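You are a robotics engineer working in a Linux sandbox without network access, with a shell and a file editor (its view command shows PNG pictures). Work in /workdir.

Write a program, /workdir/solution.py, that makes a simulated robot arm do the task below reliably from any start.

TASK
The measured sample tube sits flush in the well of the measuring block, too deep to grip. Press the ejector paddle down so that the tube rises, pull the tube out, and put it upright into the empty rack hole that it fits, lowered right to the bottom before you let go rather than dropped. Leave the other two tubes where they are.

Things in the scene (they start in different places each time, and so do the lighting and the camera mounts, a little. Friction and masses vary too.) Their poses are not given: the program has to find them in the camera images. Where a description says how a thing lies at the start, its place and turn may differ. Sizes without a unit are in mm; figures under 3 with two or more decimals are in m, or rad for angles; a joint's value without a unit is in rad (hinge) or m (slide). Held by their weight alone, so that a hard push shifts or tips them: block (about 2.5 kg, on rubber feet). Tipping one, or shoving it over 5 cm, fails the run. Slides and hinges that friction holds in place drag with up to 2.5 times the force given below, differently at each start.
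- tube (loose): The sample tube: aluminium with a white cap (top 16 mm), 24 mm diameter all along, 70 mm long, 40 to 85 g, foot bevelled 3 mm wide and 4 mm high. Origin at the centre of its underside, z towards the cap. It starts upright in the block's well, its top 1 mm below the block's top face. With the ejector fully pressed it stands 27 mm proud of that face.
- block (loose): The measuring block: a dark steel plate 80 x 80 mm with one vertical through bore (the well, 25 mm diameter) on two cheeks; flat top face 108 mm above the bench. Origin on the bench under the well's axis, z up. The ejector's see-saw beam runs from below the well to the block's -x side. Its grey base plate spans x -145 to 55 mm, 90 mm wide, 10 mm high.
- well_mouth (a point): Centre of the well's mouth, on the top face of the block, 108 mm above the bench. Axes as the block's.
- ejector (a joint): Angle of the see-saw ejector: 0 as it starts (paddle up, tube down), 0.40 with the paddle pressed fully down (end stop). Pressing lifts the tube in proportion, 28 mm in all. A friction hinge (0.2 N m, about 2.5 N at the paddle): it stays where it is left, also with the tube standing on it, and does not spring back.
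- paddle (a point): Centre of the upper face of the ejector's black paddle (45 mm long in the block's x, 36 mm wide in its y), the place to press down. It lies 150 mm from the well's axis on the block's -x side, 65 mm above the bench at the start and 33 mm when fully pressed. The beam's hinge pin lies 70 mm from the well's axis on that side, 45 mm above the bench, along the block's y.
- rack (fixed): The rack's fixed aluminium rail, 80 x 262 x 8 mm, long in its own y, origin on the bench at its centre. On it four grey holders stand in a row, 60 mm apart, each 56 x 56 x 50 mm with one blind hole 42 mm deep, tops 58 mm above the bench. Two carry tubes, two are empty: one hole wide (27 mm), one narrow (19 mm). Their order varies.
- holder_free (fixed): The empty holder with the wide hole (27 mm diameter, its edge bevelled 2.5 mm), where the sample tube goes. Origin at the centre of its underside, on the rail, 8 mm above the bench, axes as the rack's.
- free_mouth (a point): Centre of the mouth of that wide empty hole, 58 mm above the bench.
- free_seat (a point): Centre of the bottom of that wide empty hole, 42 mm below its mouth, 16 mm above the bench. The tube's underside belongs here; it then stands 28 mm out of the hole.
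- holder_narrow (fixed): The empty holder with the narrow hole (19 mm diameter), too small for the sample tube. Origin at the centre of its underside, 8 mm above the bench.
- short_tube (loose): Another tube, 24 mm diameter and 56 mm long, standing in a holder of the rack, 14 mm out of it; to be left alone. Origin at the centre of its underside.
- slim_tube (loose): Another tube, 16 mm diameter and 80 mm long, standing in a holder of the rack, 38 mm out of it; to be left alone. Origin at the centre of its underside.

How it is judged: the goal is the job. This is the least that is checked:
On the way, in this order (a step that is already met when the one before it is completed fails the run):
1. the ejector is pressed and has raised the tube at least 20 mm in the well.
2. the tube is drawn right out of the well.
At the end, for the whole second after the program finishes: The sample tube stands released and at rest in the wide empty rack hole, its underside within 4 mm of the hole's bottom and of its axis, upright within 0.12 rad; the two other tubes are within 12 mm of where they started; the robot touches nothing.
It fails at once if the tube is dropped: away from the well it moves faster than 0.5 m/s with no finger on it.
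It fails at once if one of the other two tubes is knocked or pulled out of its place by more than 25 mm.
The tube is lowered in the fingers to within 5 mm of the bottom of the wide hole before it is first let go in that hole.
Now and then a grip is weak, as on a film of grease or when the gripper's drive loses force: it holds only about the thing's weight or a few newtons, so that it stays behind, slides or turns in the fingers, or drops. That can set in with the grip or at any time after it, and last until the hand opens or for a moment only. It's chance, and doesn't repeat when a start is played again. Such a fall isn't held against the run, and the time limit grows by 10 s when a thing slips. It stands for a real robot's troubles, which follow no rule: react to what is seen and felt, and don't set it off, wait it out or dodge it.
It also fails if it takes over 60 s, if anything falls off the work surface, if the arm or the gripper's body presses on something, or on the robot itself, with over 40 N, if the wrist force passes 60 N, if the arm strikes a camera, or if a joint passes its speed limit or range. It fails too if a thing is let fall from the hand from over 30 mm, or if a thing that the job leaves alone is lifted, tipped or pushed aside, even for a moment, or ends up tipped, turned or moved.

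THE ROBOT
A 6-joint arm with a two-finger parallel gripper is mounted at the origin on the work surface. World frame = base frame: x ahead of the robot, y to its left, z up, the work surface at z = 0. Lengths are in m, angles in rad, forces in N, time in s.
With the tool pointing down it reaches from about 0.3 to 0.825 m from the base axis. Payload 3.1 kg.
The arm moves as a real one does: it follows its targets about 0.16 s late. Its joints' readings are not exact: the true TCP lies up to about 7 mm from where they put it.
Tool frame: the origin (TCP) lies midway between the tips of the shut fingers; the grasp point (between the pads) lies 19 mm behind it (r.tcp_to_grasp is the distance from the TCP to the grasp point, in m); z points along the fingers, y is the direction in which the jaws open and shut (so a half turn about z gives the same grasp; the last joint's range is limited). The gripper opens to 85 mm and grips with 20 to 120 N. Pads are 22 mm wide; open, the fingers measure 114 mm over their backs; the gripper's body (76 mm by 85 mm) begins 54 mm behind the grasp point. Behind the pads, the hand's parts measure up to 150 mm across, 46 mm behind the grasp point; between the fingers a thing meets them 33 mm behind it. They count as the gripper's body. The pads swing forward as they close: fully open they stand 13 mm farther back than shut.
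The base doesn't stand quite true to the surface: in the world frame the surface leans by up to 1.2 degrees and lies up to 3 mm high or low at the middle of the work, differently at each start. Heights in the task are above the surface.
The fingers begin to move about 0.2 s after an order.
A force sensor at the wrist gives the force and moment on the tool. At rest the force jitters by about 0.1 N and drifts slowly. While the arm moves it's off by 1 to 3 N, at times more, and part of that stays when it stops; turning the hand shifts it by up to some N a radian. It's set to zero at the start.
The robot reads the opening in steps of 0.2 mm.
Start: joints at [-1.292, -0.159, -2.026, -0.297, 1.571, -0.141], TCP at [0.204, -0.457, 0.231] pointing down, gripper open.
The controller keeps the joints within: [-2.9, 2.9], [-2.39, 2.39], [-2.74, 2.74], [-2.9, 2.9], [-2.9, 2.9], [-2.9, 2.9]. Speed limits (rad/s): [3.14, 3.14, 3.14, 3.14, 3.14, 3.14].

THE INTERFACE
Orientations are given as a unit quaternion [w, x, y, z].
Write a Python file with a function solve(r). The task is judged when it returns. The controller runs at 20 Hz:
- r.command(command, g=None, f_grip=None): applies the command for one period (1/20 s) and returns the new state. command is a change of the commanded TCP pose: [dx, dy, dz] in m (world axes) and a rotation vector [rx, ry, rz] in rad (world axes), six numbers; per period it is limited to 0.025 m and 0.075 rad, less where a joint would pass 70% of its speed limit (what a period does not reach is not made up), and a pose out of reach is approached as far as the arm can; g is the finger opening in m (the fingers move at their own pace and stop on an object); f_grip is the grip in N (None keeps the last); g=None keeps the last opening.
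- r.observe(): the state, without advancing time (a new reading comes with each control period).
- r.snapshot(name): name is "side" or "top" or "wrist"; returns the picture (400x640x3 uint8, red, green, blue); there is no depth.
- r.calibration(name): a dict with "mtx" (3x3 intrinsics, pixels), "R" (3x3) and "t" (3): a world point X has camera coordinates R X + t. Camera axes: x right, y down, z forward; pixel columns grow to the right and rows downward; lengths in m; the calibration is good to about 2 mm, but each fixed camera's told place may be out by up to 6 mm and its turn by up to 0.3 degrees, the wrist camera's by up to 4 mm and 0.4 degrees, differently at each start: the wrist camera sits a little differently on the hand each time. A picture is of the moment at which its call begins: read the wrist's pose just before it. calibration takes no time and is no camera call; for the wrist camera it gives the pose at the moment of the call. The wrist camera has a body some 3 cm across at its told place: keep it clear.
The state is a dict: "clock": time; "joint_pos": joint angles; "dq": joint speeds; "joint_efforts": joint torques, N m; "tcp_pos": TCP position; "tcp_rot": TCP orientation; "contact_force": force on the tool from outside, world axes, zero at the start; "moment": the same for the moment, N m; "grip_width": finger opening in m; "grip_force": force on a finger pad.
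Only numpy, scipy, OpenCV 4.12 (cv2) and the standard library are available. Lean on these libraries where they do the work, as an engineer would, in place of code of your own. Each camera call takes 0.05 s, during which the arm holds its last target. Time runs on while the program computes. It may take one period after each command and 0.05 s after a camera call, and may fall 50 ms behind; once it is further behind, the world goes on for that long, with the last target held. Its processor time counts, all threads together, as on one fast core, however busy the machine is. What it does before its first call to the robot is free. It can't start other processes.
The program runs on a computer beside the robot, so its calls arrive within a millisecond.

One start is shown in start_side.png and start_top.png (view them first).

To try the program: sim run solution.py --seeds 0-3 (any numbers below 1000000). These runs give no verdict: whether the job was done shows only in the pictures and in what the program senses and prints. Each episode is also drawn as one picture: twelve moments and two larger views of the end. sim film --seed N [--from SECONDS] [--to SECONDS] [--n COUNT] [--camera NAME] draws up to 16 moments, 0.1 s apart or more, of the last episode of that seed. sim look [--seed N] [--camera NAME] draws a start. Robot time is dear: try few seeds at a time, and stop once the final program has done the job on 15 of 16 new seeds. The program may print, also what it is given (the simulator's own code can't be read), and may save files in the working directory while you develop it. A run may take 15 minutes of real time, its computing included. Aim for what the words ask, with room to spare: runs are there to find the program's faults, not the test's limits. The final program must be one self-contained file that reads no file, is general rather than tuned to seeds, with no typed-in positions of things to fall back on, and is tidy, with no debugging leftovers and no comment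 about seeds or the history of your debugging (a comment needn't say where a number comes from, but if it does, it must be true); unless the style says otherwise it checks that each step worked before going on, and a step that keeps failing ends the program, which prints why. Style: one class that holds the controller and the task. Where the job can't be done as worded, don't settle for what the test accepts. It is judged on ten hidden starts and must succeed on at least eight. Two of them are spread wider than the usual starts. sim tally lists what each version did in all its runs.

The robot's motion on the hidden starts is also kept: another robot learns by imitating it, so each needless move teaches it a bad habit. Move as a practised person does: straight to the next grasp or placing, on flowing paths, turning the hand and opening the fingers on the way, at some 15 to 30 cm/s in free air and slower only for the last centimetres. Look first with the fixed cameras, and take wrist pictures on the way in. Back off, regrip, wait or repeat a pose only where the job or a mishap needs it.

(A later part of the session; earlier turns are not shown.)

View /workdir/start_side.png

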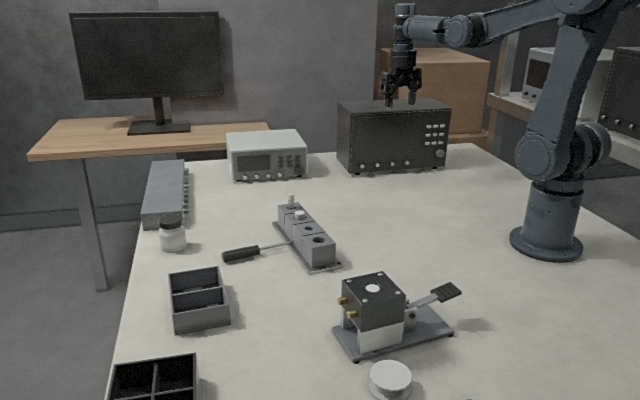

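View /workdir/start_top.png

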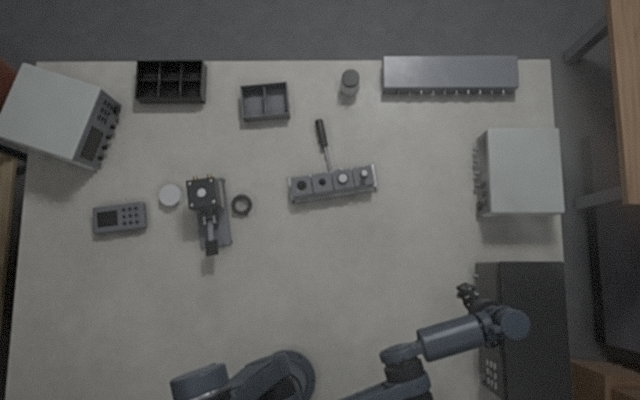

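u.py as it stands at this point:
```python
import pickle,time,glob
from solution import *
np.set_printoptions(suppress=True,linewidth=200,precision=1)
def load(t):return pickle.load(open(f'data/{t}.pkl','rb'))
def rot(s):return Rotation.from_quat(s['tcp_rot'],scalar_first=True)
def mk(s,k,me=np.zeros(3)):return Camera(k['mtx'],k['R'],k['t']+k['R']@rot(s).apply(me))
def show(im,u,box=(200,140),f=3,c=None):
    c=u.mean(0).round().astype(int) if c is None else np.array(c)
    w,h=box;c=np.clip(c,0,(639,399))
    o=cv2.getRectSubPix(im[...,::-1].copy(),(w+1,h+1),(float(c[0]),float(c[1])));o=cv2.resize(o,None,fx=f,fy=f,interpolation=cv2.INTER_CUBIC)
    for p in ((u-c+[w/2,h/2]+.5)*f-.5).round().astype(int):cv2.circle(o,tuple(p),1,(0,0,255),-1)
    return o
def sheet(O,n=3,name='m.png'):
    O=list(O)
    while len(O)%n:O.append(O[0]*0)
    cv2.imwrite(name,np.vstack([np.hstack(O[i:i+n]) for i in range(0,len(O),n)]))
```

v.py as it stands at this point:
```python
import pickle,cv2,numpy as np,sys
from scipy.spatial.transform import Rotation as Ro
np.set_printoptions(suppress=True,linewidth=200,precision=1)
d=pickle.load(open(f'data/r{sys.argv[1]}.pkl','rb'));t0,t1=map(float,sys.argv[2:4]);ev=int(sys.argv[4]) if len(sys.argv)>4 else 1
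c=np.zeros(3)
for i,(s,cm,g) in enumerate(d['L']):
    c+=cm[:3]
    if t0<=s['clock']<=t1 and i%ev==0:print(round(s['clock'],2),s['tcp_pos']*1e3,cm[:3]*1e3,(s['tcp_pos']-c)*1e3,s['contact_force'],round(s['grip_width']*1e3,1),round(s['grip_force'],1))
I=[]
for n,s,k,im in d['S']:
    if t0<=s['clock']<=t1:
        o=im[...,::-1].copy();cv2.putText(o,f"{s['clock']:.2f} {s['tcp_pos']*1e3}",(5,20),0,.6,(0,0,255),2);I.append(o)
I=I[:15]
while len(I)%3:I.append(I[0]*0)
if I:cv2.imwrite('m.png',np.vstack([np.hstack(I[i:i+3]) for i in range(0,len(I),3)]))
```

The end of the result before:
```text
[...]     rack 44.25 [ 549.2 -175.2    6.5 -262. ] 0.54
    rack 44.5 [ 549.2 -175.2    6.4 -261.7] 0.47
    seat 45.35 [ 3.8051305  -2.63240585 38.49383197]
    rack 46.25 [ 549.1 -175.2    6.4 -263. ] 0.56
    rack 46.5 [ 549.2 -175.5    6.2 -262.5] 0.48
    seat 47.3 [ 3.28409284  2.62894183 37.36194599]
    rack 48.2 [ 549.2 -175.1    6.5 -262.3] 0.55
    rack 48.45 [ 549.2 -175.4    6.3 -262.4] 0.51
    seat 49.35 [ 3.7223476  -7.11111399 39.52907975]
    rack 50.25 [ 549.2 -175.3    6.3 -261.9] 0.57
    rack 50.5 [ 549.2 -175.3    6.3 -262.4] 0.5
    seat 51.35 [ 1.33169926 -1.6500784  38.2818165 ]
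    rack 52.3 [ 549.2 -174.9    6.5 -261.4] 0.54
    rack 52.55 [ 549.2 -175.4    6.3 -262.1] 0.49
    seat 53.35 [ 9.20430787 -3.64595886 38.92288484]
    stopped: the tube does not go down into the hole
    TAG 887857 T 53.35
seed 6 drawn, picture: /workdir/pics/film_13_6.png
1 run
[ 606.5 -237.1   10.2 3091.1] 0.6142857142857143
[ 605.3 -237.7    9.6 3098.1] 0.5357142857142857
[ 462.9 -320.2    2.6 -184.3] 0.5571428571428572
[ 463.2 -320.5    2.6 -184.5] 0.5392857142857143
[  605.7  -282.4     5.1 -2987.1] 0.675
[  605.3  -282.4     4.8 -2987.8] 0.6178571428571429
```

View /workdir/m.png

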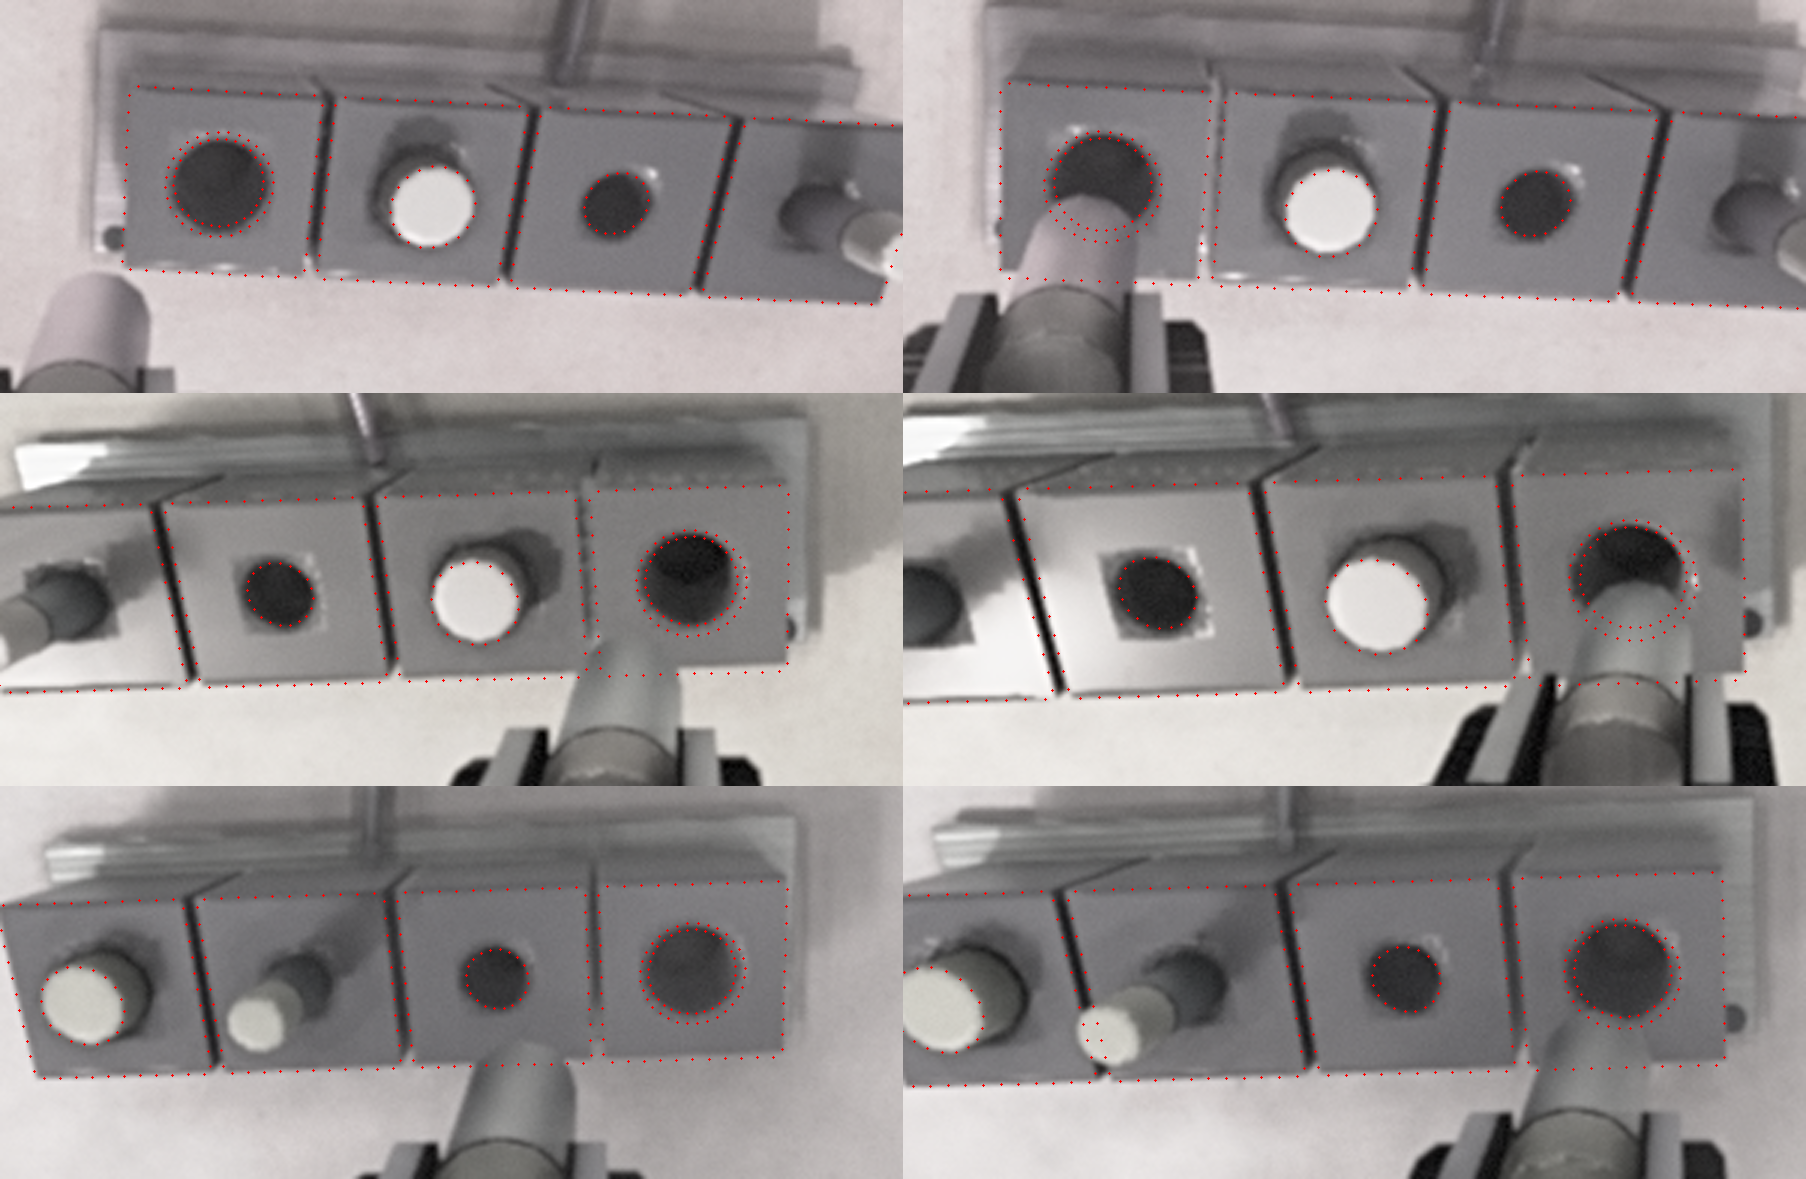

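```bash
cd /workdir; cat > w.py <<'E'
from u import *
import sys
d=load('r'+sys.argv[1]);ts=list(map(float,sys.argv[2:]));I=[]
print([(n[0],round(s['clock'],1)) for n,s,k,im in d['S']])
for t in ts:
    n,s,k,im=min(d['S'],key=lambda x:abs(x[1]['clock']-t));o=im[...,::-1].copy();cv2.putText(o,f"{s['clock']:.2f} {s['tcp_pos']*1e3}",(5,20),0,.6,(0,0,255),2);I.append(o)
sheet(I,3)
E
python w.py 887857 11 14 17 24 30 33 38 41.5 42.5
```

View /workdir/m.png

View /workdir/pics/film_13_6.png

```text
[('w', 0.0), ('t', 0.1), ('w', 2.5), ('w', 2.7), ('w', 3.0), ('w', 5.2), ('w', 5.5), ('w', 5.8), ('w', 7.0), ('w', 7.3), ('w', 7.5), ('t', 10.2), ('w', 12.9), ('w', 16.7), ('w', 30.3), ('w', 35.6), ('w', 38.8), ('w', 39.0), ('w', 39.3), ('w', 39.5), ('w', 39.8), ('w', 40.0), ('w', 40.3), ('w', 40.5), ('w', 40.8), ('w', 41.0), ('w', 41.3), ('w', 41.5), ('w', 41.8), ('w', 42.0), ('w', 42.2), ('w', 42.5), ('w', 44.2), ('w', 44.5), ('w', 46.2), ('w', 46.5), ('w', 48.2), ('w', 48.5), ('w', 50.2), ('w', 50.5), ('w', 52.3), ('w', 52.5)]
```

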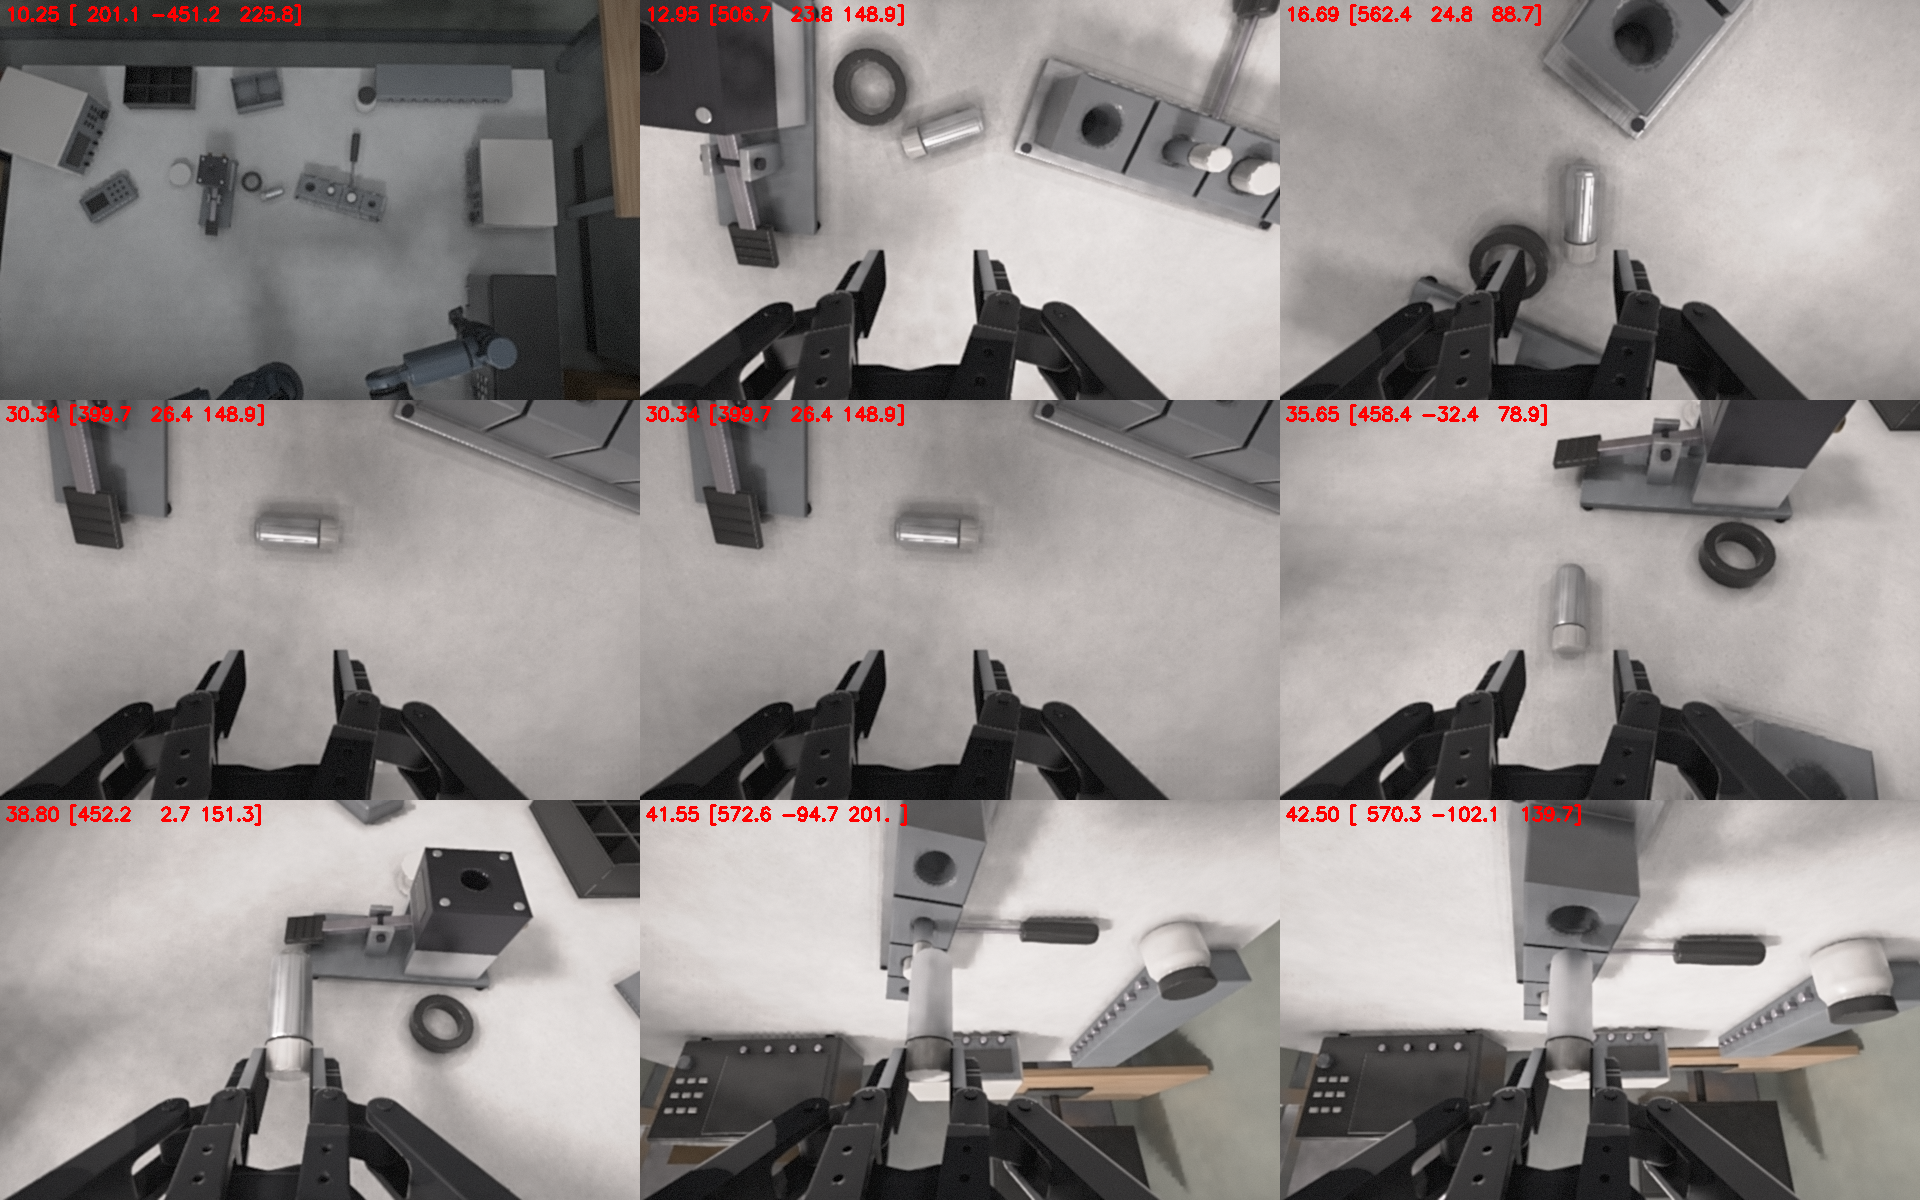

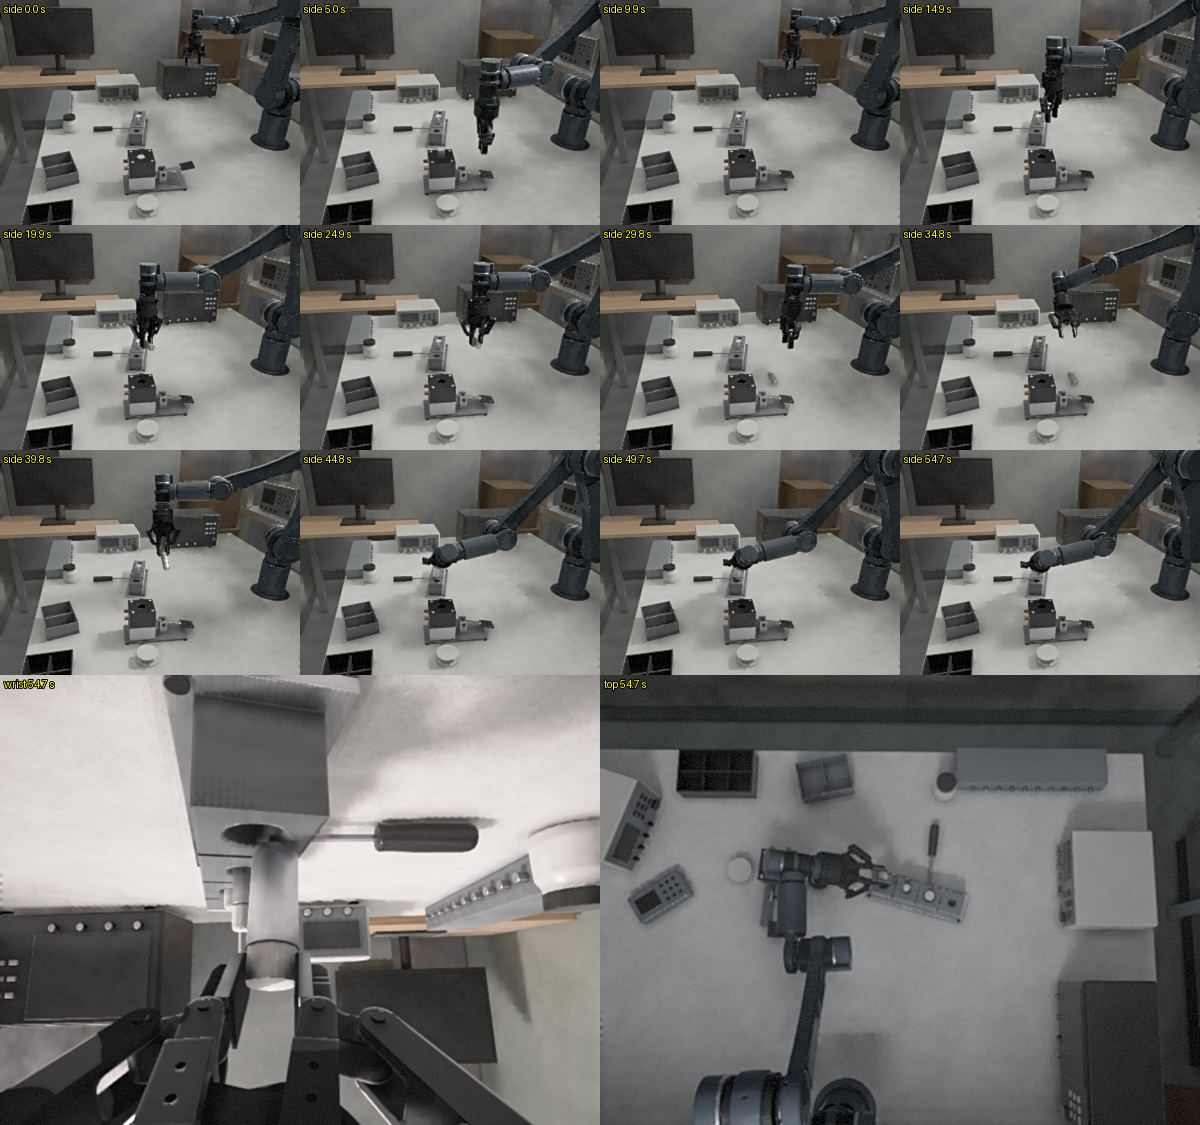

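```bash
cd /workdir; cat > t13.py <<'E'
from u import *
d=load('r887857');me=np.array([-2.2,.7,-1.8])/1e3;O=[];h=Hold(np.array([.04415,0,.0381]),.782);p=np.array([549.3,-175.3,6.6,-262])/1e3
for t in(38.8,41.55,42.5,44.5,52.5):
    n,s,k,im=min(d['S'],key=lambda x:abs(x[1]['clock']-t));cam=mk(s,k,me);tc=cam._replace(R=cam.R@rot(s).as_matrix(),t=cam.R@s['tcp_pos']+cam.t)
    E=tube_edges(h.foot,-h.down,eye(tc));u=np.vstack([project(tc,E[:,:3]),project(cam,place(rack_edges(Rack(1,2,3,0))[:,:3],p))])
    O.append(show(im,u,(130,250),4,(290,175)));print(rot(s).apply(h.down)*1e3)
    print(fit_edges(log_grey(im),tc,E,[0,0,0,0],(.01,.01,.01,.1),lambda p,x:Rotation.from_rotvec([0,x[3],0]).apply(p)+x[:3])[0]*1e3)
sheet(O[:4],4)
E
python t13.py; python v.py 887857 42.4 44 | cut -c1-150; python t13.py >/dev/null; python v.py 887857 36.6 38.6 | cut -c1-150;python t13.py >/dev/null
```

View /workdir/m.png

```text
[   2.2 1000.    -4. ]
[ -0.8  -0.2   3.  197.3]
[   -1.     -2.8 -1000. ]
[ 4.2  0.  -1.1 29.2]
[  -8.  -137.1 -990.5]
[ -0.1   0.3  -1.  153.5]
[  -0.7 -255.2 -966.9]
[ -1.3  -0.2   3.6 197. ]
[  -6.9 -252.7 -967.5]
[ 3.8  0.  -7.9 64.6]
42.4 [ 572.6 -100.9  142.9] [ 0.3  0.9 -0.1] [ 204.5 -464.2  235. ] [-0.3 -1.   0.8] 21.0 48.9
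42.45 [ 572.  -103.5  142.9] [ 0.2  1.  -0.4] [ 203.8 -467.8  235.3] [-1.6 -4.6  2.6] 21.0 48.9
42.5 [ 570.3 -102.1  139.7] [ 0.3  0.7 -0.5] [ 201.8 -467.2  232.6] [-1.9 -1.9 -0.6] 21.0 48.9
42.6 [570.2 -96.8 137.1] [0.6 0.6 0.2] [ 201.  -462.4  229.8] [-1.6 -1.6 -0.3] 21.0 48.9
42.65 [570.9 -93.3 136.8] [ 0.5 -0.4  0.7] [ 201.3 -458.5  228.8] [-1.6  1.1 -0.4] 21.0 48.9
42.7 [571.3 -93.9 137.3] [ 0.1 -1.1  0.7] [ 201.5 -458.   228.5] [-0.2 -2.2 -0.2] 21.0 48.9
42.75 [571.8 -94.7 138. ] [ 0.  -0.5 -2. ] [ 202.  -458.3  231.4] [-0.8 -1.1  0.5] 21.0 48.9
42.8 [572.6 -94.7 138.9] [-0.1 -0.1 -2.4] [ 202.9 -458.1  234.6] [-0.9 -1.8  0.6] 21.0 48.9
42.85 [572.9 -94.5 138.4] [-0.2 -0.1 -2.6] [ 203.4 -457.9  236.7] [-0.5 -1.5  0.6] 21.0 48.9
42.9 [572.6 -94.2 136.3] [-0.2 -0.1 -2.5] [ 203.4 -457.5  237.1] [-2.4 -1.8  0.2] 21.0 48.9
42.95 [573.3 -93.9 135. ] [-0.1 -0.1 -2.5] [ 204.2 -457.1  238.4] [-1.4 -1.6  0.3] 21.0 48.9
43.0 [574.3 -93.7 134. ] [-0.2 -0.2 -2.6] [ 205.3 -456.7  240. ] [-1.4 -1.4  1.5] 21.0 48.9
43.05 [575.  -93.5 132.3] [-0.4 -0.2 -2.7] [ 206.4 -456.3  241. ] [-1.1 -1.1  0.4] 21.0 48.9
43.1 [575.1 -93.5 130.2] [-0.5 -0.2 -2.7] [ 207.  -456.2  241.6] [-1.9 -1.7  1.4] 21.0 48.9
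43.15 [574.5 -93.5 127.2] [-0.4 -0.1 -2.6] [ 206.8 -456.1  241.2] [-0.7 -1.5  0.2] 21.0 48.9
43.2 [574.3 -93.8 125.5] [-0.1 -0.1 -2.5] [ 206.7 -456.3  242. ] [-3.7  0.5  7.5] 21.0 49.5
43.25 [574.9 -94.3 125.5] [-0.1  0.1 -2.4] [ 207.4 -456.9  244.4] [-4.5  2.5 13.5] 21.0 50.0
43.3 [575.6 -94.7 125.4] [-0.2  0.2 -2.4] [ 208.3 -457.5  246.7] [-7.6  3.3 20.1] 21.0 50.6
43.35 [576.6 -94.7 125.4] [0.  0.  8.7] [ 209.3 -457.5  238. ] [-7.6  4.7 25.7] 21.0 50.9
43.4 [576.8 -94.6 125.3] [-0.7  0.2  0.4] [ 210.2 -457.6  237.5] [-6.4  4.5 25.3] 21.0 50.9
43.45 [576.7 -94.5 125.4] [-0.6  0.2  2.4] [ 210.7 -457.7  235.1] [-5.4  3.8 22.9] 21.0 50.6
43.5 [576.1 -94.4 125.5] [-0.5  0.1  4.8] [ 210.5 -457.7  230.5] [-0.5  1.5 14.7] 21.0 50.0
43.55 [574.7 -94.3 125.5] [-0.2  0.1  7. ] [ 209.4 -457.7  223.5] [0.1 0.6 9.5] 21.0 49.6
43.6 [572.8 -93.9 125.6] [0.1 0.  9.2] [ 207.4 -457.3  214.3] [-0.1 -0.9  4.9] 21.0 49.3
43.65 [570.8 -92.9 126.7] [ 0.5 -0.1  9.1] [ 204.8 -456.2  206.3] [-2.  -1.9 -0.1] 21.0 49.0
43.7 [569.1 -93.  131.1] [ 0.8 -0.3  7.1] [ 202.3 -455.9  203.6] [-1.1 -0.4 -0.3] 21.0 49.0
43.75 [568.1 -93.  137.2] [ 1.  -0.2  5. ] [ 200.3 -455.7  204.8] [-2.2 -0.8 -0.7] 21.0 49.0
43.8 [568.4 -92.8 144.1] [ 0.9 -0.1  2.8] [ 199.7 -455.5  208.9] [-1.  -0.6 -0.8] 21.0 49.0
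43.85 [569.4 -92.9 150.8] [ 0.6 -0.1  1. ] [ 200.1 -455.3  214.6] [ 0.6 -0.7  1. ] 21.0 49.0
43.9 [570.3 -92.6 155.7] [ 0.2 -0.1  0.1] [ 200.9 -455.   219.4] [-1.4 -1.7  0.9] 21.0 49.0
43.95 [571.2 -92.6 159.3] [-0.1 -0.2  0.2] [ 201.8 -454.8  222.7] [-1.8 -2.4  0.8] 21.0 49.0
44.0 [571.8 -92.4 161.7] [-0.2 -0.1  0.5] [ 202.7 -454.4  224.7] [-1.4 -1.9  0.7] 21.0 49.0
36.6 [451.6   4.2  21.2] [-0.  -0.1 -0.5] [ 203.8 -455.2  235. ] [-2.1 -0.9 -0.8] 44.0 0.0
36.65 [451.6   4.3  19.7] [ 0.  -0.1 -0.5] [ 203.8 -455.   234.1] [-1.  -1.3 -0.4] 44.0 0.0
36.7 [451.6   4.3  18.6] [ 0.  -0.1 -0.5] [ 203.7 -454.8  233.5] [-0.8 -1.1 -0.3] 44.0 0.0
36.75 [451.6   4.3  17.8] [ 0.  -0.1 -0.5] [ 203.8 -454.8  233.2] [-1.1 -1.  -0.4] 44.0 0.0
36.8 [451.7   4.2  17.2] [ 0.  -0.1 -0.5] [ 203.8 -454.8  233.1] [-1.4 -0.8 -0.2] 44.0 0.0
36.85 [451.7   3.8  16.6] [ 0.  -0.1 -0.5] [ 203.8 -455.1  232.9] [-1.2 -1.4 -0.2] 44.0 0.0
36.9 [451.7   3.5  16. ] [ 0.   0.  -0.5] [ 203.8 -455.4  232.9] [-1.4 -1.  -0.4] 44.0 0.0
36.95 [451.7   3.2  15.5] [ 0.   0.1 -0.5] [ 203.9 -455.8  232.8] [-1.4 -0.4 -0.3] 44.0 0.0
37.0 [451.7   3.   15. ] [ 0.   0.1 -0.5] [ 203.8 -456.2  232.8] [-0.9 -0.9 -0.1] 44.0 0.0
37.05 [451.7   2.8  14.5] [ 0.   0.1 -0.5] [ 203.8 -456.4  232.9] [-1.5 -1.3  0.1] 44.0 0.0
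37.1 [451.7   2.8  14. ] [ 0.   0.1 -0.5] [ 203.8 -456.6  232.9] [-1.7 -1.1 -0.1] 44.0 0.0
37.15 [451.7   2.7  13.5] [ 0.   0.1 -0.5] [ 203.8 -456.7  232.9] [-1.6 -1.6  0. ] 44.0 0.0
37.2 [451.7   2.7  13. ] [ 0.   0.1 -0.5] [ 203.7 -456.8  232.9] [-1.2 -1.  -0.5] 44.0 0.0
37.25 [451.7   2.8  12.5] [ 0.   0.  -0.5] [ 203.8 -456.8  232.9] [-1.3 -1.3 -0.2] 44.0 0.0
37.3 [451.8   2.8  12. ] [ 0.   0.  -0.5] [ 203.8 -456.7  233. ] [-1.2 -1.4 -0.4] 44.0 0.0
37.35 [451.8   2.8  11.4] [-0.   0.  -0.5] [ 203.8 -456.8  233. ] [-1.1 -1.3 -0.5] 44.0 0.0
37.4 [451.9   2.8  11.1] [ 0.   0.  -0.5] [ 204.  -456.8  233.2] [-6.  -1.1  6.2] 44.0 3.4
37.45 [452.1   2.8  11. ] [0.  0.  3.5] [ 204.1 -456.8  229.5] [-12.9  -2.2  17.2] 44.0 8.7
37.5 [452.1   2.8  11. ] [0.  0.  0.7] [ 204.1 -456.8  228.8] [-13.5  -1.6  17.8] 44.0 9.0
37.55 [452.1   2.8  11. ] [-0.1  0.  -0.3] [ 204.2 -456.8  229.1] [-13.1  -1.1  16.6] 44.0 8.4
37.6 [452.    2.8  11.1] [-0.   0.  -0.1] [ 204.1 -456.8  229.3] [-9.3 -1.4  9. ] 44.0 4.8
37.65 [451.9   2.8  11.1] [-0.   0.   0.6] [ 204.1 -456.8  228.8] [-5.6 -1.5  5.5] 44.0 2.8
37.7 [451.9   2.9  11.2] [0.  0.  0.5] [ 204.  -456.8  228.3] [-2.5 -1.8  2.3] 44.0 1.3
37.75 [452.1   2.7  11.7] [0. 0. 0.] [ 204.2 -456.9  228.8] [ 0.7 -2.1  2. ] 38.0 1.2
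37.8 [452.    2.7  12.3] [ 0. -0.  0.] [ 204.1 -456.9  229.4] [ 1.  -2.1  2.4] 30.7 1.3
37.85 [451.8   2.8  12.6] [ 0.1 -0.   0. ] [ 203.8 -456.9  229.7] [ 1.3 -1.   2.2] 23.2 1.3
37.9 [451.5   2.9  12.8] [0.1 0.  0. ] [ 203.4 -456.8  229.9] [-0.3 -2.   1. ] 21.0 49.0
37.95 [451.2   3.   12.9] [0.1 0.  1. ] [ 203.  -456.7  229. ] [-1.2 -1.2  0.1] 21.0 48.9
38.0 [450.9   3.   12.9] [ 0.2 -0.   3. ] [ 202.5 -456.6  226. ] [-0.9 -1.3 -0.6] 21.0 48.9
38.05 [450.4   3.1  13.4] [ 0.2 -0.   5. ] [ 201.8 -456.5  221.4] [-1.6 -1.1 -1.2] 21.0 48.9
38.1 [449.9   3.3  15. ] [ 0.3 -0.   6.9] [ 201.  -456.3  216.1] [-1.3 -1.5 -1.1] 21.0 48.9
38.15 [449.2   3.6  17.9] [ 0.4 -0.1  8.9] [ 200.  -455.9  210.2] [-2.2 -0.6 -1.9] 21.0 48.9
38.2 [449.3   3.6  22.9] [ 0.4 -0.1 10.9] [ 199.5 -455.8  204.2] [-2.4 -0.7 -1.3] 21.0 48.9
38.25 [449.8   3.3  29.9] [ 0.3 -0.1 13. ] [ 199.8 -456.   198.2] [-0.8  0.3 -1.6] 21.0 48.9
38.3 [450.3   3.   38.7] [ 0.1  0.  14. ] [ 200.1 -456.3  193.1] [-1.5 -0.9 -0.7] 21.0 48.9
38.35 [450.8   2.8  49.3] [ 0.   0.1 14. ] [ 200.6 -456.6  189.8] [-2.7 -2.3 -2.2] 21.0 48.9
38.4 [451.4   2.7  61.5] [-0.1  0.1 14. ] [ 201.3 -456.8  187.9] [-0.3 -3.7 -1.3] 21.0 48.9
38.45 [451.9   2.5  74.6] [-0.2  0.1 13.9] [ 202.  -457.   187.1] [-2.  -2.1 -1. ] 21.0 48.9
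38.5 [452.2   2.5  88.1] [-0.2  0.1 12.4] [ 202.5 -457.2  188.2] [-1.5 -0.3 -0. ] 21.0 48.9
38.55 [452.4   2.5 101.7] [-0.2  0.1 10.4] [ 202.9 -457.3  191.3] [-2.8 -0.7 -1.3] 21.0 48.9
38.6 [452.5   2.5 114.8] [-0.2  0.1  8.4] [ 203.2 -457.3  196. ] [-0.3 -0.9 -1.2] 21.0 48.9
```

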